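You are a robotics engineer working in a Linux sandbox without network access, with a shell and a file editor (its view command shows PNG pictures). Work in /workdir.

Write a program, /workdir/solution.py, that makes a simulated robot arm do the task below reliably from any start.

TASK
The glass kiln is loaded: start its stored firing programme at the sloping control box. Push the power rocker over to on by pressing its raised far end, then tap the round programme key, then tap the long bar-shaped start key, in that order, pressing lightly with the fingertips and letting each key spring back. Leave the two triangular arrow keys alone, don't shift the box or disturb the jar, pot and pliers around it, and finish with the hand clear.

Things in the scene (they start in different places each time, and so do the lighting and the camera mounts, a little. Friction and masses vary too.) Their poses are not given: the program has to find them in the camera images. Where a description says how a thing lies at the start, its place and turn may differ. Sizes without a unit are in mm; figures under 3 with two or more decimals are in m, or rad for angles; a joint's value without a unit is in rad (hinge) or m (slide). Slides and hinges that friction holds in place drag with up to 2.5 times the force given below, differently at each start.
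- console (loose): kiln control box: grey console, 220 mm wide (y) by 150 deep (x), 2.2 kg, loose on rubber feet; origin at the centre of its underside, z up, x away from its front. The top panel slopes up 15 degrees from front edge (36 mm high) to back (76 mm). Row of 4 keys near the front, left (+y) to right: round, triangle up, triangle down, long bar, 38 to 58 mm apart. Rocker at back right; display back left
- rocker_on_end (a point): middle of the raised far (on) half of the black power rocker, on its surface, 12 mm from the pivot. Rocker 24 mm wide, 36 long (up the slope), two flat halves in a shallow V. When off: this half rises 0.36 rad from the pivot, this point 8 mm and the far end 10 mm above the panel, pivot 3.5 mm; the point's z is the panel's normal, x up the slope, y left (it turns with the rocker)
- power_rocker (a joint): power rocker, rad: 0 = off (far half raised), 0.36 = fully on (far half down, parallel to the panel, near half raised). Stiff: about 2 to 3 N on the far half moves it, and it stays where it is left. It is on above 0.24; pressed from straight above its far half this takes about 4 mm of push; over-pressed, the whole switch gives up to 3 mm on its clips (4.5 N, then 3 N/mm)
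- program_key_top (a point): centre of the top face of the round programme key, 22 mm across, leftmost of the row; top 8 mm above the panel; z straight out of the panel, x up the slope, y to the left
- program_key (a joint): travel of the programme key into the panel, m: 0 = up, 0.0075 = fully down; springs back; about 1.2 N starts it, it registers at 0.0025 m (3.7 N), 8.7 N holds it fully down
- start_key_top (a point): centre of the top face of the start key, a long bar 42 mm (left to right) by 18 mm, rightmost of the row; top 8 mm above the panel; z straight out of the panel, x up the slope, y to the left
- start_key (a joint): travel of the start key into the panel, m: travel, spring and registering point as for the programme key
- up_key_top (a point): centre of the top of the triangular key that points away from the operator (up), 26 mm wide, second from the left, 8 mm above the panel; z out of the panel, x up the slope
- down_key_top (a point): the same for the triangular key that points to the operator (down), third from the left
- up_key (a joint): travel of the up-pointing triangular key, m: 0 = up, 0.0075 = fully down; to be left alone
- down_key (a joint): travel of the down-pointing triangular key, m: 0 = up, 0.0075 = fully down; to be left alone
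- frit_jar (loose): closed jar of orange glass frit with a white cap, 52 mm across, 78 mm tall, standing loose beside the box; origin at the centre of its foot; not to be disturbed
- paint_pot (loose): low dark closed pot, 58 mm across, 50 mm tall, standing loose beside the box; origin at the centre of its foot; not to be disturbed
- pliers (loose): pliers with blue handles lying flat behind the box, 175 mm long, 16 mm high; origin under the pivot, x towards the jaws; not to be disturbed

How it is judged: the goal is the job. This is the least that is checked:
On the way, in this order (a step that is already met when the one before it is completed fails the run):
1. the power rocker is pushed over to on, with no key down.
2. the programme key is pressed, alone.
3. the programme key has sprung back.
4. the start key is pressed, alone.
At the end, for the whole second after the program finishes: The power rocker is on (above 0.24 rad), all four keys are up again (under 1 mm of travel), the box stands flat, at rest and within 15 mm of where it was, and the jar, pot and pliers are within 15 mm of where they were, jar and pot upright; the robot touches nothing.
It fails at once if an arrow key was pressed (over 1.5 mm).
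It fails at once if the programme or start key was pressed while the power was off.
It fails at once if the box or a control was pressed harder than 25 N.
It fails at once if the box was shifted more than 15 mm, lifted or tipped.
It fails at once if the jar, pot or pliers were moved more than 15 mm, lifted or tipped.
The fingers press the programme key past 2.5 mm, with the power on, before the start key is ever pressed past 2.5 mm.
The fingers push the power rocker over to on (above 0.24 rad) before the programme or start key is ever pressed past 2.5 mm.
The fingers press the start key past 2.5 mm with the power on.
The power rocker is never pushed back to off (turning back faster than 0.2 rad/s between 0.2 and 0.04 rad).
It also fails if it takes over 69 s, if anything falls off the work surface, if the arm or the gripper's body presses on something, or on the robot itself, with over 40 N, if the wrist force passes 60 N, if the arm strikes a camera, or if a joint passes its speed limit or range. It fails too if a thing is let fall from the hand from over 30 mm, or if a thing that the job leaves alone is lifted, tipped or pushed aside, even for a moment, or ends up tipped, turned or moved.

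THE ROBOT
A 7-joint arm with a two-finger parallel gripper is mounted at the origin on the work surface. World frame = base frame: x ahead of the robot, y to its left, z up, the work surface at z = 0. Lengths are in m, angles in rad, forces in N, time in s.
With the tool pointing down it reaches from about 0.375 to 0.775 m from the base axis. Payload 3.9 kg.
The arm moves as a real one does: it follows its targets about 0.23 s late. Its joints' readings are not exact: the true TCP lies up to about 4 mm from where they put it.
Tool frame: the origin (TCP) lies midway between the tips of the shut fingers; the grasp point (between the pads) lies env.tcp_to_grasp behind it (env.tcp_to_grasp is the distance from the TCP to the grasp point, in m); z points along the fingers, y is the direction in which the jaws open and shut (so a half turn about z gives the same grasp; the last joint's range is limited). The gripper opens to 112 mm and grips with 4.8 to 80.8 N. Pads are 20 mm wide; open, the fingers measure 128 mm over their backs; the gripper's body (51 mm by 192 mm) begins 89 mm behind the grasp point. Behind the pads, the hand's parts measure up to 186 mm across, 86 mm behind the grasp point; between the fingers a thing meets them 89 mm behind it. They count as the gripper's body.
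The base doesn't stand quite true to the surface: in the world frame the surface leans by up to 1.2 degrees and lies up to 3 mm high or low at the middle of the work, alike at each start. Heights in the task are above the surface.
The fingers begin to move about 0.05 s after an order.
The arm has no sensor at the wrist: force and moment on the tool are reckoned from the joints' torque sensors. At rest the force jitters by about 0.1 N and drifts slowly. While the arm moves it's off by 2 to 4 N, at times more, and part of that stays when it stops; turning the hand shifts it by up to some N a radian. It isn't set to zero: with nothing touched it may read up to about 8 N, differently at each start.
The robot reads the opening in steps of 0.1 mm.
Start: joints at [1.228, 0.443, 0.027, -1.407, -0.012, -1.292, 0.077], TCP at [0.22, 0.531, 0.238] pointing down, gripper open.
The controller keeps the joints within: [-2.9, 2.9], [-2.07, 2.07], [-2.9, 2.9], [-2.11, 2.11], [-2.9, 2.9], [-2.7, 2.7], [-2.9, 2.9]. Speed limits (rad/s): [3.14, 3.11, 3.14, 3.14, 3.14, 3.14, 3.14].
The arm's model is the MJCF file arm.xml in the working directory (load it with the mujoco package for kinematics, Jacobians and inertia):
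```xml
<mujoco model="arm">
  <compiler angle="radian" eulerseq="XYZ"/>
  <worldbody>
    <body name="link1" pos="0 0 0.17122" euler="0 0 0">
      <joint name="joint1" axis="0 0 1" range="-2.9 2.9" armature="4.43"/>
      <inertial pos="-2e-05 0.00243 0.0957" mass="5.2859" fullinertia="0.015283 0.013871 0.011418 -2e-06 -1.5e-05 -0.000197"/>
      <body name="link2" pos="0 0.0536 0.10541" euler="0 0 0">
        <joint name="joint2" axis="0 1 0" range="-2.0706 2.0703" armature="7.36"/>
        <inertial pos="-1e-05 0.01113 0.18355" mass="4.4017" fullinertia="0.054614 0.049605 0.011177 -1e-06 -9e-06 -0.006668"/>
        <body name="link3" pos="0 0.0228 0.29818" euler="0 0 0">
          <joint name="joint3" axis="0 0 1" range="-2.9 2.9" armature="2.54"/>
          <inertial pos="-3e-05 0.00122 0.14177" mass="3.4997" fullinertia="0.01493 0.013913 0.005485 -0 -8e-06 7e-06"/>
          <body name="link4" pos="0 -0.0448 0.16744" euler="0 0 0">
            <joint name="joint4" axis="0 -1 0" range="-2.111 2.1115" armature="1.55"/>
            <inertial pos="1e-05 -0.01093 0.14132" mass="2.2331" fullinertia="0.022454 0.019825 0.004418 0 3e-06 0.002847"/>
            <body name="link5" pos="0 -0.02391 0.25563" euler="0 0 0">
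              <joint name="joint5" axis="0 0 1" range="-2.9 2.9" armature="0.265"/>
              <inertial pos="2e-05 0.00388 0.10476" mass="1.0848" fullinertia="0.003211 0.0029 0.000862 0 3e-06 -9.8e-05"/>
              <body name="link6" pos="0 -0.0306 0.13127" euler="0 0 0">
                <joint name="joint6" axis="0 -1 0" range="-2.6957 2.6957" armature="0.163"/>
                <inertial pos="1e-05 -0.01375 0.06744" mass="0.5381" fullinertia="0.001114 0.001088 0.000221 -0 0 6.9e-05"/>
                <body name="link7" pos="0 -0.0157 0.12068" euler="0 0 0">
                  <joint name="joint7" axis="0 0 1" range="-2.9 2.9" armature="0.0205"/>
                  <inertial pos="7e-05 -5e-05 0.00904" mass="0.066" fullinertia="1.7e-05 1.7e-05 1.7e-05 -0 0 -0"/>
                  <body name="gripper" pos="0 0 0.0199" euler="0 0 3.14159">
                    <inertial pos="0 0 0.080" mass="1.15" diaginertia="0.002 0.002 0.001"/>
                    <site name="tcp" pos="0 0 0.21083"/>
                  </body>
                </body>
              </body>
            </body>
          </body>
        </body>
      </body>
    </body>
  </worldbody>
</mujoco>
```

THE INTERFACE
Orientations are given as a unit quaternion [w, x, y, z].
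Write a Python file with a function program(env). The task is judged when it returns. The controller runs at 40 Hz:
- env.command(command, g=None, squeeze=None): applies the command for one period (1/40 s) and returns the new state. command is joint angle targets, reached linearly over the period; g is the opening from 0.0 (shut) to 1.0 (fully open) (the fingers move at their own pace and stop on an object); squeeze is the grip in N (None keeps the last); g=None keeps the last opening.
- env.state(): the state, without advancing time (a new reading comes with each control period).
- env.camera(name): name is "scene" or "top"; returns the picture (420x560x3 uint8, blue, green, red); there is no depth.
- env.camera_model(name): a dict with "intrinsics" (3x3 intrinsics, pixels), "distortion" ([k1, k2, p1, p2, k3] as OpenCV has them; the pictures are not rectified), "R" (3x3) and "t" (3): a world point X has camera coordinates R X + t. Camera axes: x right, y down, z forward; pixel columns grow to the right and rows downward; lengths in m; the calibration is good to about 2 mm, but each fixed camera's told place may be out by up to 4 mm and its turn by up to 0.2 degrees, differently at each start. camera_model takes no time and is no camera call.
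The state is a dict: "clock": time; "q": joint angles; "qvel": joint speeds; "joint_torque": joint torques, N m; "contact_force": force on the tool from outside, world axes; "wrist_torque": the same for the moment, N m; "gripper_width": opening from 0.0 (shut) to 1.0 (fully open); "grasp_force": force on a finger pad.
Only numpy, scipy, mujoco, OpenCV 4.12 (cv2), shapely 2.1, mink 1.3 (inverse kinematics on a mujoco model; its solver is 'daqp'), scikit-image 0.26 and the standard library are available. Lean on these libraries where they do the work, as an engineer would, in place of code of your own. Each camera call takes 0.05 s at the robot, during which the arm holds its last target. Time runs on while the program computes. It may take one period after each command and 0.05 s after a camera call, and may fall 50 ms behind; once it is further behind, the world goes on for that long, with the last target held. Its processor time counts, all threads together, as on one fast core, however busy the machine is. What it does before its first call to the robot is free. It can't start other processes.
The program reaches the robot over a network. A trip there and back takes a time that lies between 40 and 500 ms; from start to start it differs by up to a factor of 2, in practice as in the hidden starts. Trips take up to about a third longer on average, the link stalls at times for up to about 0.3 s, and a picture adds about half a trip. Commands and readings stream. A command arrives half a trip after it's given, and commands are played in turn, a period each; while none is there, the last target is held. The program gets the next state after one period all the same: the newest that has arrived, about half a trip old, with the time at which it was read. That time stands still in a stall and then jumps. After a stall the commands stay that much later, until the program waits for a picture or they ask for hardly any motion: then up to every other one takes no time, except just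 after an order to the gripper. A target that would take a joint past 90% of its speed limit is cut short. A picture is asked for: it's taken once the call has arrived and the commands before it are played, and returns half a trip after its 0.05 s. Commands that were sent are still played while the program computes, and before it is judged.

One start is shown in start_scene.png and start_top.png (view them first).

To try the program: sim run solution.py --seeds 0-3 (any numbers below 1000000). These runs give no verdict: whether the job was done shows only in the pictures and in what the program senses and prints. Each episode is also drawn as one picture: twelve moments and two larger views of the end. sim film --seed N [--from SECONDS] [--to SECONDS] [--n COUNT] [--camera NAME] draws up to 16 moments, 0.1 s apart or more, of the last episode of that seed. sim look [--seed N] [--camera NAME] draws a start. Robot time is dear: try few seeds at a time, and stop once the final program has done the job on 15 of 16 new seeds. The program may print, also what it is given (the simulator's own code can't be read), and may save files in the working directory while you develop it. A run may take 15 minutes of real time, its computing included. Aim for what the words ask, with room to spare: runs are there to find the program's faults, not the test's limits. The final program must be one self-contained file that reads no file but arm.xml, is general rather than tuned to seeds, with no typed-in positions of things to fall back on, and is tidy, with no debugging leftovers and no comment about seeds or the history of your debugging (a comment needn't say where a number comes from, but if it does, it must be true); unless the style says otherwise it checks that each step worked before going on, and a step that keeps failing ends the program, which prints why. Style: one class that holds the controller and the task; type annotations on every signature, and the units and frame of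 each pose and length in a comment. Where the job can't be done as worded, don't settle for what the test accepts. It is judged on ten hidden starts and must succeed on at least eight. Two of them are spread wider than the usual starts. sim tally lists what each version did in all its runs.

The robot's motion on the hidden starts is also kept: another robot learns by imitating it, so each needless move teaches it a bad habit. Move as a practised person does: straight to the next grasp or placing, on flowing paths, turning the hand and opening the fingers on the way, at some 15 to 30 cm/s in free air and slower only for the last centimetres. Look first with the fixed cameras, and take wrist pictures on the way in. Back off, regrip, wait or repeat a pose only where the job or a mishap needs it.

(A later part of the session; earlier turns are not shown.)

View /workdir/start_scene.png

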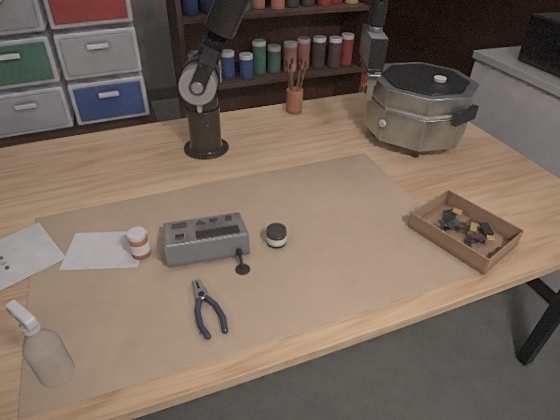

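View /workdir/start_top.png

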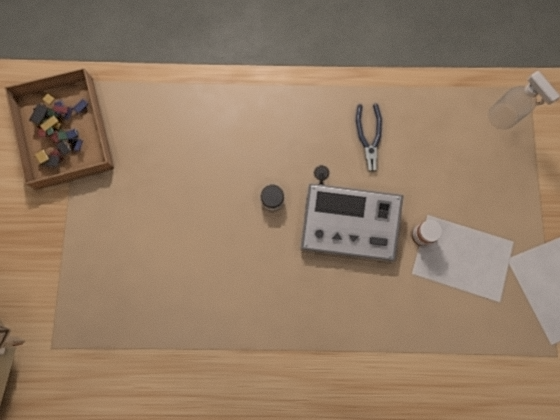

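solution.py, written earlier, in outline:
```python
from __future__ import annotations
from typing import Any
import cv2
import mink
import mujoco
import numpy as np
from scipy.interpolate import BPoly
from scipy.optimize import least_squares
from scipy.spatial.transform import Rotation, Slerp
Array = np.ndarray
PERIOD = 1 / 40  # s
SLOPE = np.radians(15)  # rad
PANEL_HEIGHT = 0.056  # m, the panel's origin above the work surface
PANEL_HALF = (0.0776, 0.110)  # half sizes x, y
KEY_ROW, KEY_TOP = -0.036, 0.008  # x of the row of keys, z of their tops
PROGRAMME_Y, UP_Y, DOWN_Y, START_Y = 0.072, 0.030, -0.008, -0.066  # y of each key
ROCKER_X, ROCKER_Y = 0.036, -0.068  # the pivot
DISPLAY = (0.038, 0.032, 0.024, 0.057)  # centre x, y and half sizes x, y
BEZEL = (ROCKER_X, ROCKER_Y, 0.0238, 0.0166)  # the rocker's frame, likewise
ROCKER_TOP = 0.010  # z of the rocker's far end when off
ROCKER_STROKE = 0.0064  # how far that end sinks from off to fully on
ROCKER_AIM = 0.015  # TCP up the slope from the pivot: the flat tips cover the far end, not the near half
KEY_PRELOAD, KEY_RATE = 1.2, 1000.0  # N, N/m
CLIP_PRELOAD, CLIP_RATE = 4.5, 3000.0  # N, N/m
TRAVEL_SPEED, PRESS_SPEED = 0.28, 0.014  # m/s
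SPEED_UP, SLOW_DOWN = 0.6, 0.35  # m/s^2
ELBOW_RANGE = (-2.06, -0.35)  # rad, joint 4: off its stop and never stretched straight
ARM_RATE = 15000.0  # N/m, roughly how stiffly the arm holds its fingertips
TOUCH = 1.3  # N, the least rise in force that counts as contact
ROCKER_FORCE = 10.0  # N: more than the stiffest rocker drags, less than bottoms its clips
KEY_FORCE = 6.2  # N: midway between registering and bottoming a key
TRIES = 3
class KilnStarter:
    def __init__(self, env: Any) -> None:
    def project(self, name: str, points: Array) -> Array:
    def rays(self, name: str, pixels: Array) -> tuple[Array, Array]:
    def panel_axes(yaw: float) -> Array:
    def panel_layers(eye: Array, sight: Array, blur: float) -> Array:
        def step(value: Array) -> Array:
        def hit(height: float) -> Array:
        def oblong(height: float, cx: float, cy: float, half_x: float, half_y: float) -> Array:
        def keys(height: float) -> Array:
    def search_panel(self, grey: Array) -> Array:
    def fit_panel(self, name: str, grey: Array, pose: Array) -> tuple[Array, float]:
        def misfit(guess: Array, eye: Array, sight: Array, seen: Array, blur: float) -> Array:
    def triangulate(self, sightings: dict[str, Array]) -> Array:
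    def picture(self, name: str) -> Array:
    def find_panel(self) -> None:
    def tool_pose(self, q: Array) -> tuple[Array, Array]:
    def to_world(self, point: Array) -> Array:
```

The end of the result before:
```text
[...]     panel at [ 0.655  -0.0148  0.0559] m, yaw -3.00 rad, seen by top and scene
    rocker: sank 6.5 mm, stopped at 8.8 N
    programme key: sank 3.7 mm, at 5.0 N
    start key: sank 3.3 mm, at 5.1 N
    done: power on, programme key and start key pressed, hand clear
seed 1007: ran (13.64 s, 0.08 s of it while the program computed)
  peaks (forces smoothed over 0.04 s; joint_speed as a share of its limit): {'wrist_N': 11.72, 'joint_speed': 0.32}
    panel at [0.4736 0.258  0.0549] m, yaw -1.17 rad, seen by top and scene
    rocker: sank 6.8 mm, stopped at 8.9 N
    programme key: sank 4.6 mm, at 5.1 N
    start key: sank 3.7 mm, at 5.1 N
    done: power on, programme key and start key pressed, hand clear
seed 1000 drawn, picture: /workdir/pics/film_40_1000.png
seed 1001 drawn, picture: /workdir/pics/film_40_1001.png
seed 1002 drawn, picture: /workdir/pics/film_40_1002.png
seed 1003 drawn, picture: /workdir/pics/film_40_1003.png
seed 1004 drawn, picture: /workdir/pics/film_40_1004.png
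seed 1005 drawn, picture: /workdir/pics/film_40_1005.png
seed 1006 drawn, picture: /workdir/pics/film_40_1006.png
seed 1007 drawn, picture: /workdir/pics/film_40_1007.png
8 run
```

```bash
cd /workdir; sim run solution.py --seeds 1008-1015 | grep -v -e printed -e drawn; sim tally; sim film --seed 1005 --from 3 --to 11.9 --n 16
```

View /workdir/pics/film_40_1006.png

View /workdir/pics/film_40_1005.png

```text
seed 1008: ran (14.51 s, 0.07 s of it while the program computed)
  peaks (forces smoothed over 0.04 s; joint_speed as a share of its limit): {'wrist_N': 10.66, 'joint_speed': 0.21}
    panel at [ 0.6013 -0.0468  0.0571] m, yaw 2.32 rad, seen by top and scene
    rocker: sank 6.6 mm, stopped at 8.8 N
    programme key: sank 3.9 mm, at 5.3 N
    start key: sank 3.1 mm, at 5.1 N
    done: power on, programme key and start key pressed, hand clear
seed 1009: ran (13.82 s, 0.08 s of it while the program computed)
  peaks (forces smoothed over 0.04 s; joint_speed as a share of its limit): {'wrist_N': 10.29, 'joint_speed': 0.23}
    panel at [ 0.5903 -0.0136  0.0541] m, yaw -1.42 rad, seen by top and scene
    rocker: sank 6.0 mm, stopped at 9.1 N
    programme key: sank 3.1 mm, at 5.1 N
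    start key: sank 3.4 mm, at 5.2 N
    done: power on, programme key and start key pressed, hand clear
seed 1010: ran (13.66 s, 0.08 s of it while the program computed)
  peaks (forces smoothed over 0.04 s; joint_speed as a share of its limit): {'wrist_N': 11.92, 'joint_speed': 0.23}
    panel at [0.5312 0.004  0.0552] m, yaw -1.77 rad, seen by top and scene
    rocker: sank 6.5 mm, stopped at 8.8 N
    programme key: sank 4.0 mm, at 5.1 N
    start key: sank 3.6 mm, at 5.1 N
    done: power on, programme key and start key pressed, hand clear
seed 1011: ran (13.12 s, 0.08 s of it while the program computed)
  peaks (forces smoothed over 0.04 s; joint_speed as a share of its limit): {'wrist_N': 11.53, 'joint_speed': 0.2}
    panel at [0.5437 0.1488 0.0568] m, yaw -2.58 rad, seen by top and scene
    rocker: sank 6.4 mm, stopped at 9.4 N
    programme key: sank 3.8 mm, at 5.3 N
    start key: sank 3.9 mm, at 5.2 N
    done: power on, programme key and start key pressed, hand clear
seed 1012: ran (14.72 s, 0.05 s of it while the program computed)
  peaks (forces smoothed over 0.04 s; joint_speed as a share of its limit): {'wrist_N': 10.39, 'joint_speed': 0.2}
    panel at [0.5846 0.0855 0.0584] m, yaw 0.56 rad, seen by top and scene
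    rocker: sank 6.5 mm, stopped at 8.8 N
    programme key: sank 4.5 mm, at 5.0 N
    start key: sank 3.3 mm, at 5.0 N
    done: power on, programme key and start key pressed, hand clear
seed 1013: ran (13.5 s, 0.06 s of it while the program computed)
  peaks (forces smoothed over 0.04 s; joint_speed as a share of its limit): {'wrist_N': 11.07, 'joint_speed': 0.24}
    panel at [0.6046 0.0363 0.0546] m, yaw -1.40 rad, seen by top and scene
    rocker: sank 6.4 mm, stopped at 8.9 N
    programme key: sank 4.6 mm, at 5.1 N
    start key: sank 3.4 mm, at 5.0 N
    done: power on, programme key and start key pressed, hand clear
seed 1014: ran (13.67 s, 0.07 s of it while the program computed)
  peaks (forces smoothed over 0.04 s; joint_speed as a share of its limit): {'wrist_N': 11.32, 'joint_speed': 0.32}
    panel at [0.544  0.0569 0.0535] m, yaw 1.44 rad, seen by top and scene
    rocker: sank 6.9 mm, stopped at 8.8 N
    programme key: sank 3.7 mm, at 5.1 N
    start key: sank 3.4 mm, at 5.1 N
    done: power on, programme key and start key pressed, hand clear
seed 1015: ran (13.98 s, 0.07 s of it while the program computed)
  peaks (forces smoothed over 0.04 s; joint_speed as a share of its limit): {'wrist_N': 10.02, 'joint_speed': 0.39}
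    panel at [0.5849 0.0269 0.0543] m, yaw 1.90 rad, seen by top and scene
    rocker: sank 6.6 mm, stopped at 9.0 N
    programme key: sank 3.5 mm, at 5.2 N
    start key: sank 3.9 mm, at 5.1 N
    done: power on, programme key and start key pressed, hand clear
8 run
versions 1-1: 2 runs
version 2, grab.py: 6 runs, on seeds 2-7; peak wrist force 0 N, highest fall 0 mm, largest shift of a thing to be left alone 0 mm
version 3, ex1.py: 2 runs, on seeds 2-3; peak wrist force 16 N, highest fall 0 mm, largest shift of a thing to be left alone 0 mm
version 4, dev.py: 4 runs, on seeds 0-3; peak wrist force 12 N, highest fall 0 mm, largest shift of a thing to be left alone 0 mm
version 5, dev.py: 6 runs, on seeds 0,4-8; peak wrist force 10 N, highest fall 0 mm, largest shift of a thing to be left alone 0 mm
version 6, dev.py: 4 runs, on seeds 113,127,130,136; peak wrist force 10 N, highest fall 0 mm, largest shift of a thing to be left alone 0 mm
version 7, dev2.py: 1 runs, on seeds 4; peak wrist force 16 N, highest fall 0 mm, largest shift of a thing to be left alone 0 mm
version 8, dev2.py: 1 runs, on seeds 4; peak wrist force 9 N, highest fall 0 mm, largest shift of a thing to be left alone 0 mm
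version 9, dev2.py: 1 runs, on seeds 4; peak wrist force 32 N, highest fall 0 mm, largest shift of a thing to be left alone 0 mm
version 10, dev.py: 3 runs, on seeds 0,7,130; peak wrist force 11 N, highest fall 0 mm, largest shift of a thing to be left alone 0 mm
version 11, dev2.py: 1 runs, on seeds 4; peak wrist force 10 N, highest fall 0 mm, largest shift of a thing to be left alone 0 mm
version 12, dev2.py: 1 runs, on seeds 4; peak wrist force 15 N, highest fall 0 mm, largest shift of a thing to be left alone 0 mm
version 13, solution.py as it stands: 16 runs, on seeds 1000-1015; peak wrist force 12 N, highest fall 0 mm, largest shift of a thing to be left alone 0 mm
picture: /workdir/pics/part_0_1005.png
```

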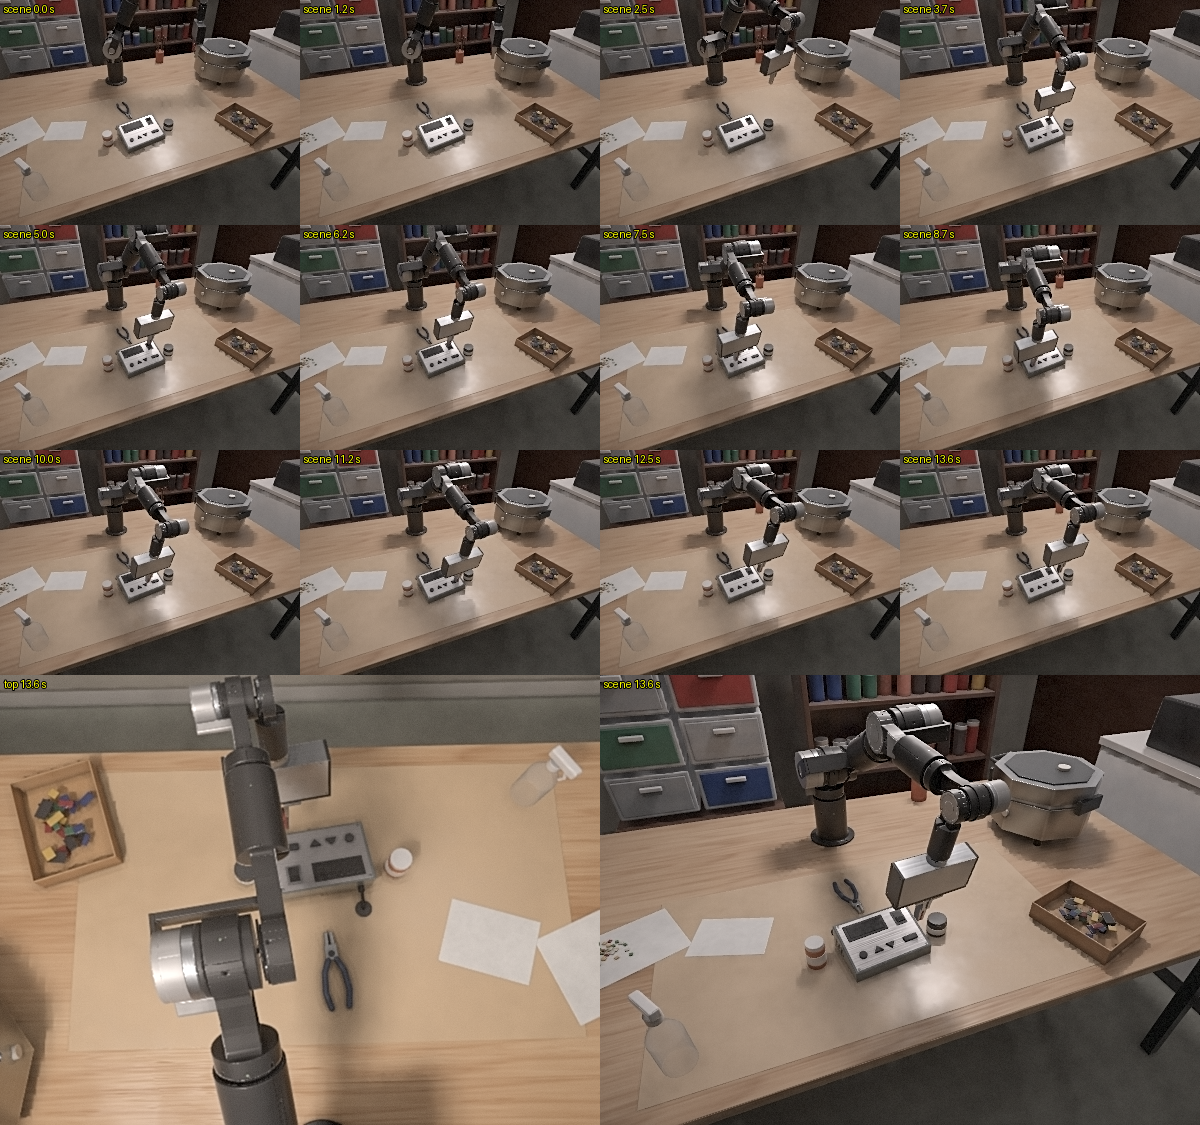

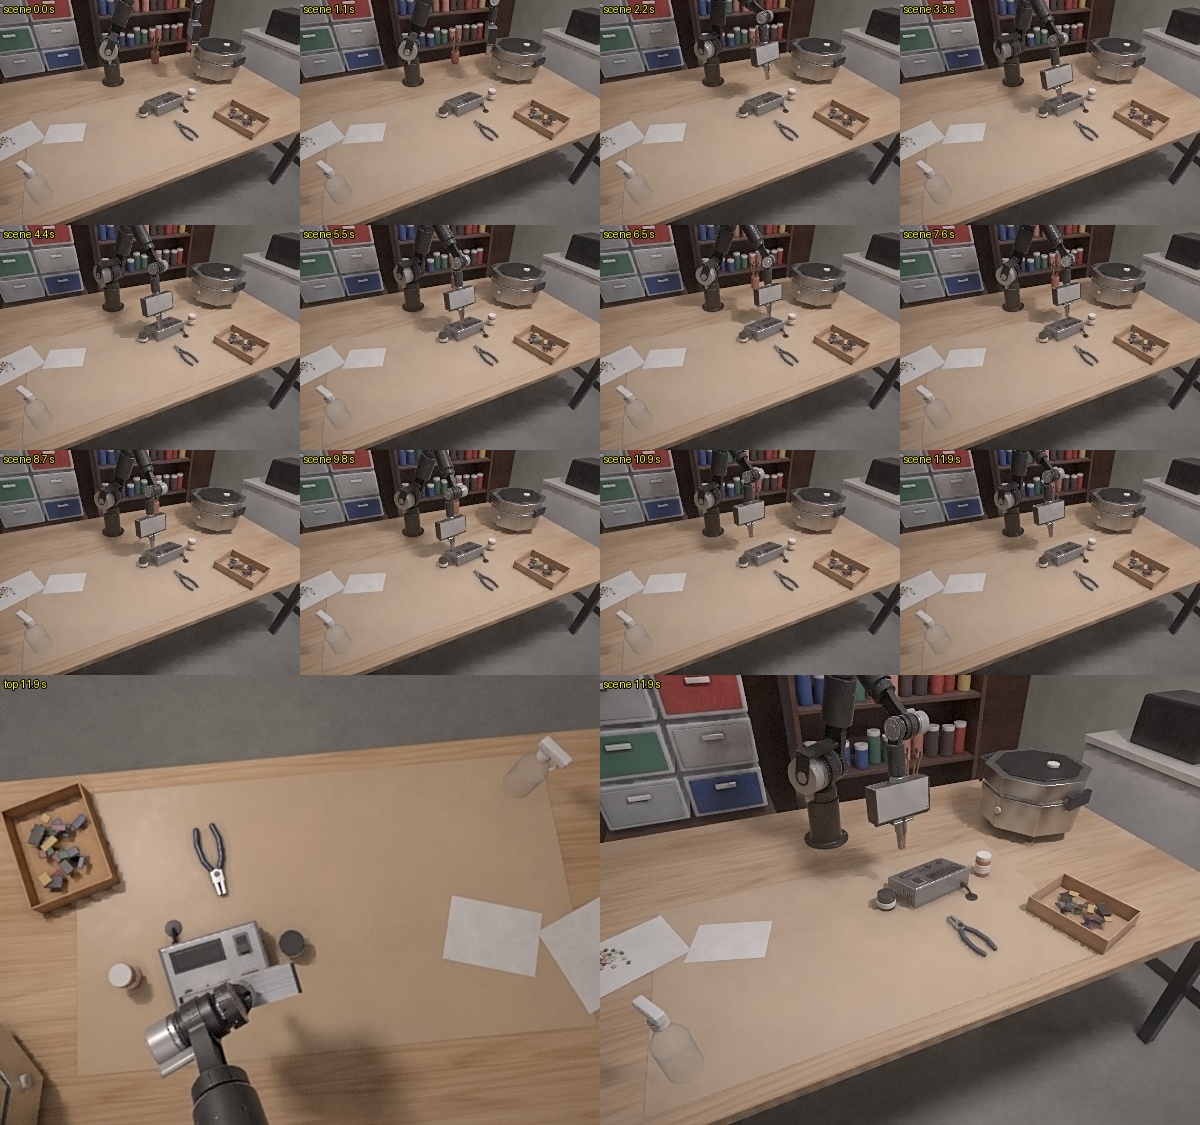

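```bash
cd /workdir; cat > chk.py <<'E'
import pickle,glob
from solution import *
T=[]
for f in sorted(glob.glob('runs/*.pkl')):
    d=pickle.load(open(f,'rb'))
    class Env:
        def camera_model(s,n): return d['cams'][n]
        def state(s): return d['log'][0][2]
    k=KilnStarter(Env());g=d['pics']['top'].astype('f4');p,_=k.fit_panel('top',g,k.search_panel(g));o=[]
    for n in('top','scene'):
        a,e0=k.fit_panel(n,d['pics'][n].astype('f4'),p);e=cv2.cvtColor(d['end'][n],6);b,e1=k.fit_panel(n,e.astype('f4'),a)
        if e1<e0+.08:o.append((n,round(1e3*np.hypot(*(a-b)[:2]),1)))
    print(o)
    c=k.project('scene',k.panel_axes(a[2])@[.036,-.068,.005]+[*a[:2],.056])
    T.append(np.vstack([cv2.resize(cv2.getRectSubPix(i,(30,30),tuple(c.tolist())),None,fx=6,fy=6,interpolation=2) for i in(d['pics']['scene'],e)]))
cv2.imwrite('pics/v.png',cv2.convertScaleAbs(np.hstack(T[:3]+T[8:14]),alpha=1.5))
E
python chk.py; mkdir -p dev; mv chk.py dev.py dev2.py devtail.py ex1.py ex_*.pkl fit.py grab.py head.py mont*.py p0.npy plot.py rect.py t_*.py v1.py data runs looks dev/; rm -rf __pycache__; ls; sim tally | tail -1
```

View /workdir/pics/v.png

```text
[('scene', np.float64(0.6))]
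[]
[('top', np.float64(0.4)), ('scene', np.float64(0.2))]
[('scene', np.float64(0.4))]
[('scene', np.float64(0.5))]
[('scene', np.float64(0.2))]
[('scene', np.float64(0.8))]
[('scene', np.float64(0.4))]
[('scene', np.float64(0.4))]
[]
[('top', np.float64(0.1)), ('scene', np.float64(0.1))]
[('scene', np.float64(0.2))]
[]
[('top', np.float64(0.3)), ('scene', np.float64(0.3))]
[('scene', np.float64(0.2))]
[('scene', np.float64(0.9))]
[('scene', np.float64(0.9))]
[('scene', np.float64(0.2))]
[('top', np.float64(0.3)), ('scene', np.float64(0.4))]
[('scene', np.float64(0.4))]
[('scene', np.float64(0.9))]
[('scene', np.float64(0.9))]
arm.xml
dev
pics
reach.py
solution.py
start_scene.png
start_top.png
version 13, solution.py as it stands: 16 runs, on seeds 1000-1015; peak wrist force 12 N, highest fall 0 mm, largest shift of a thing to be left alone 0 mm
```

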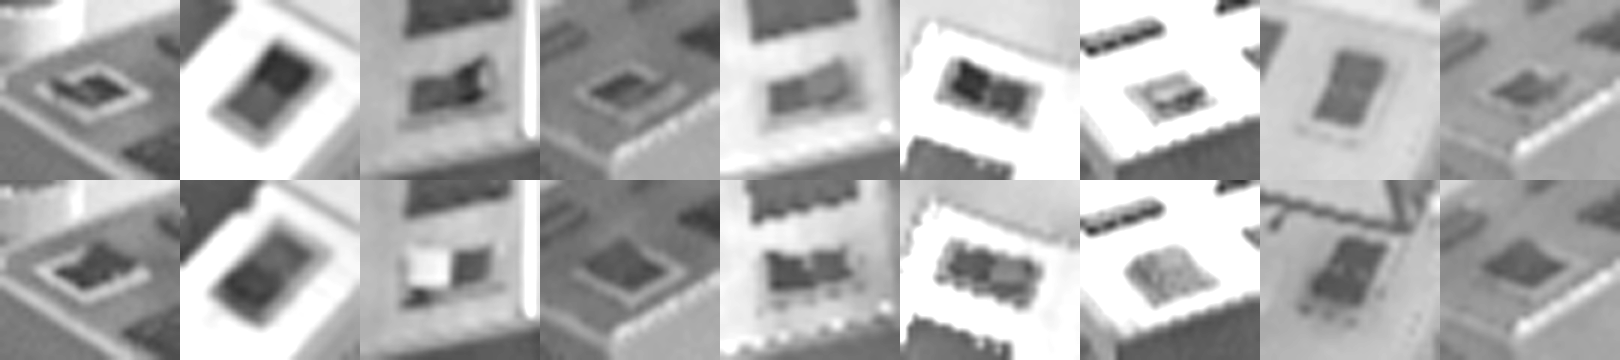

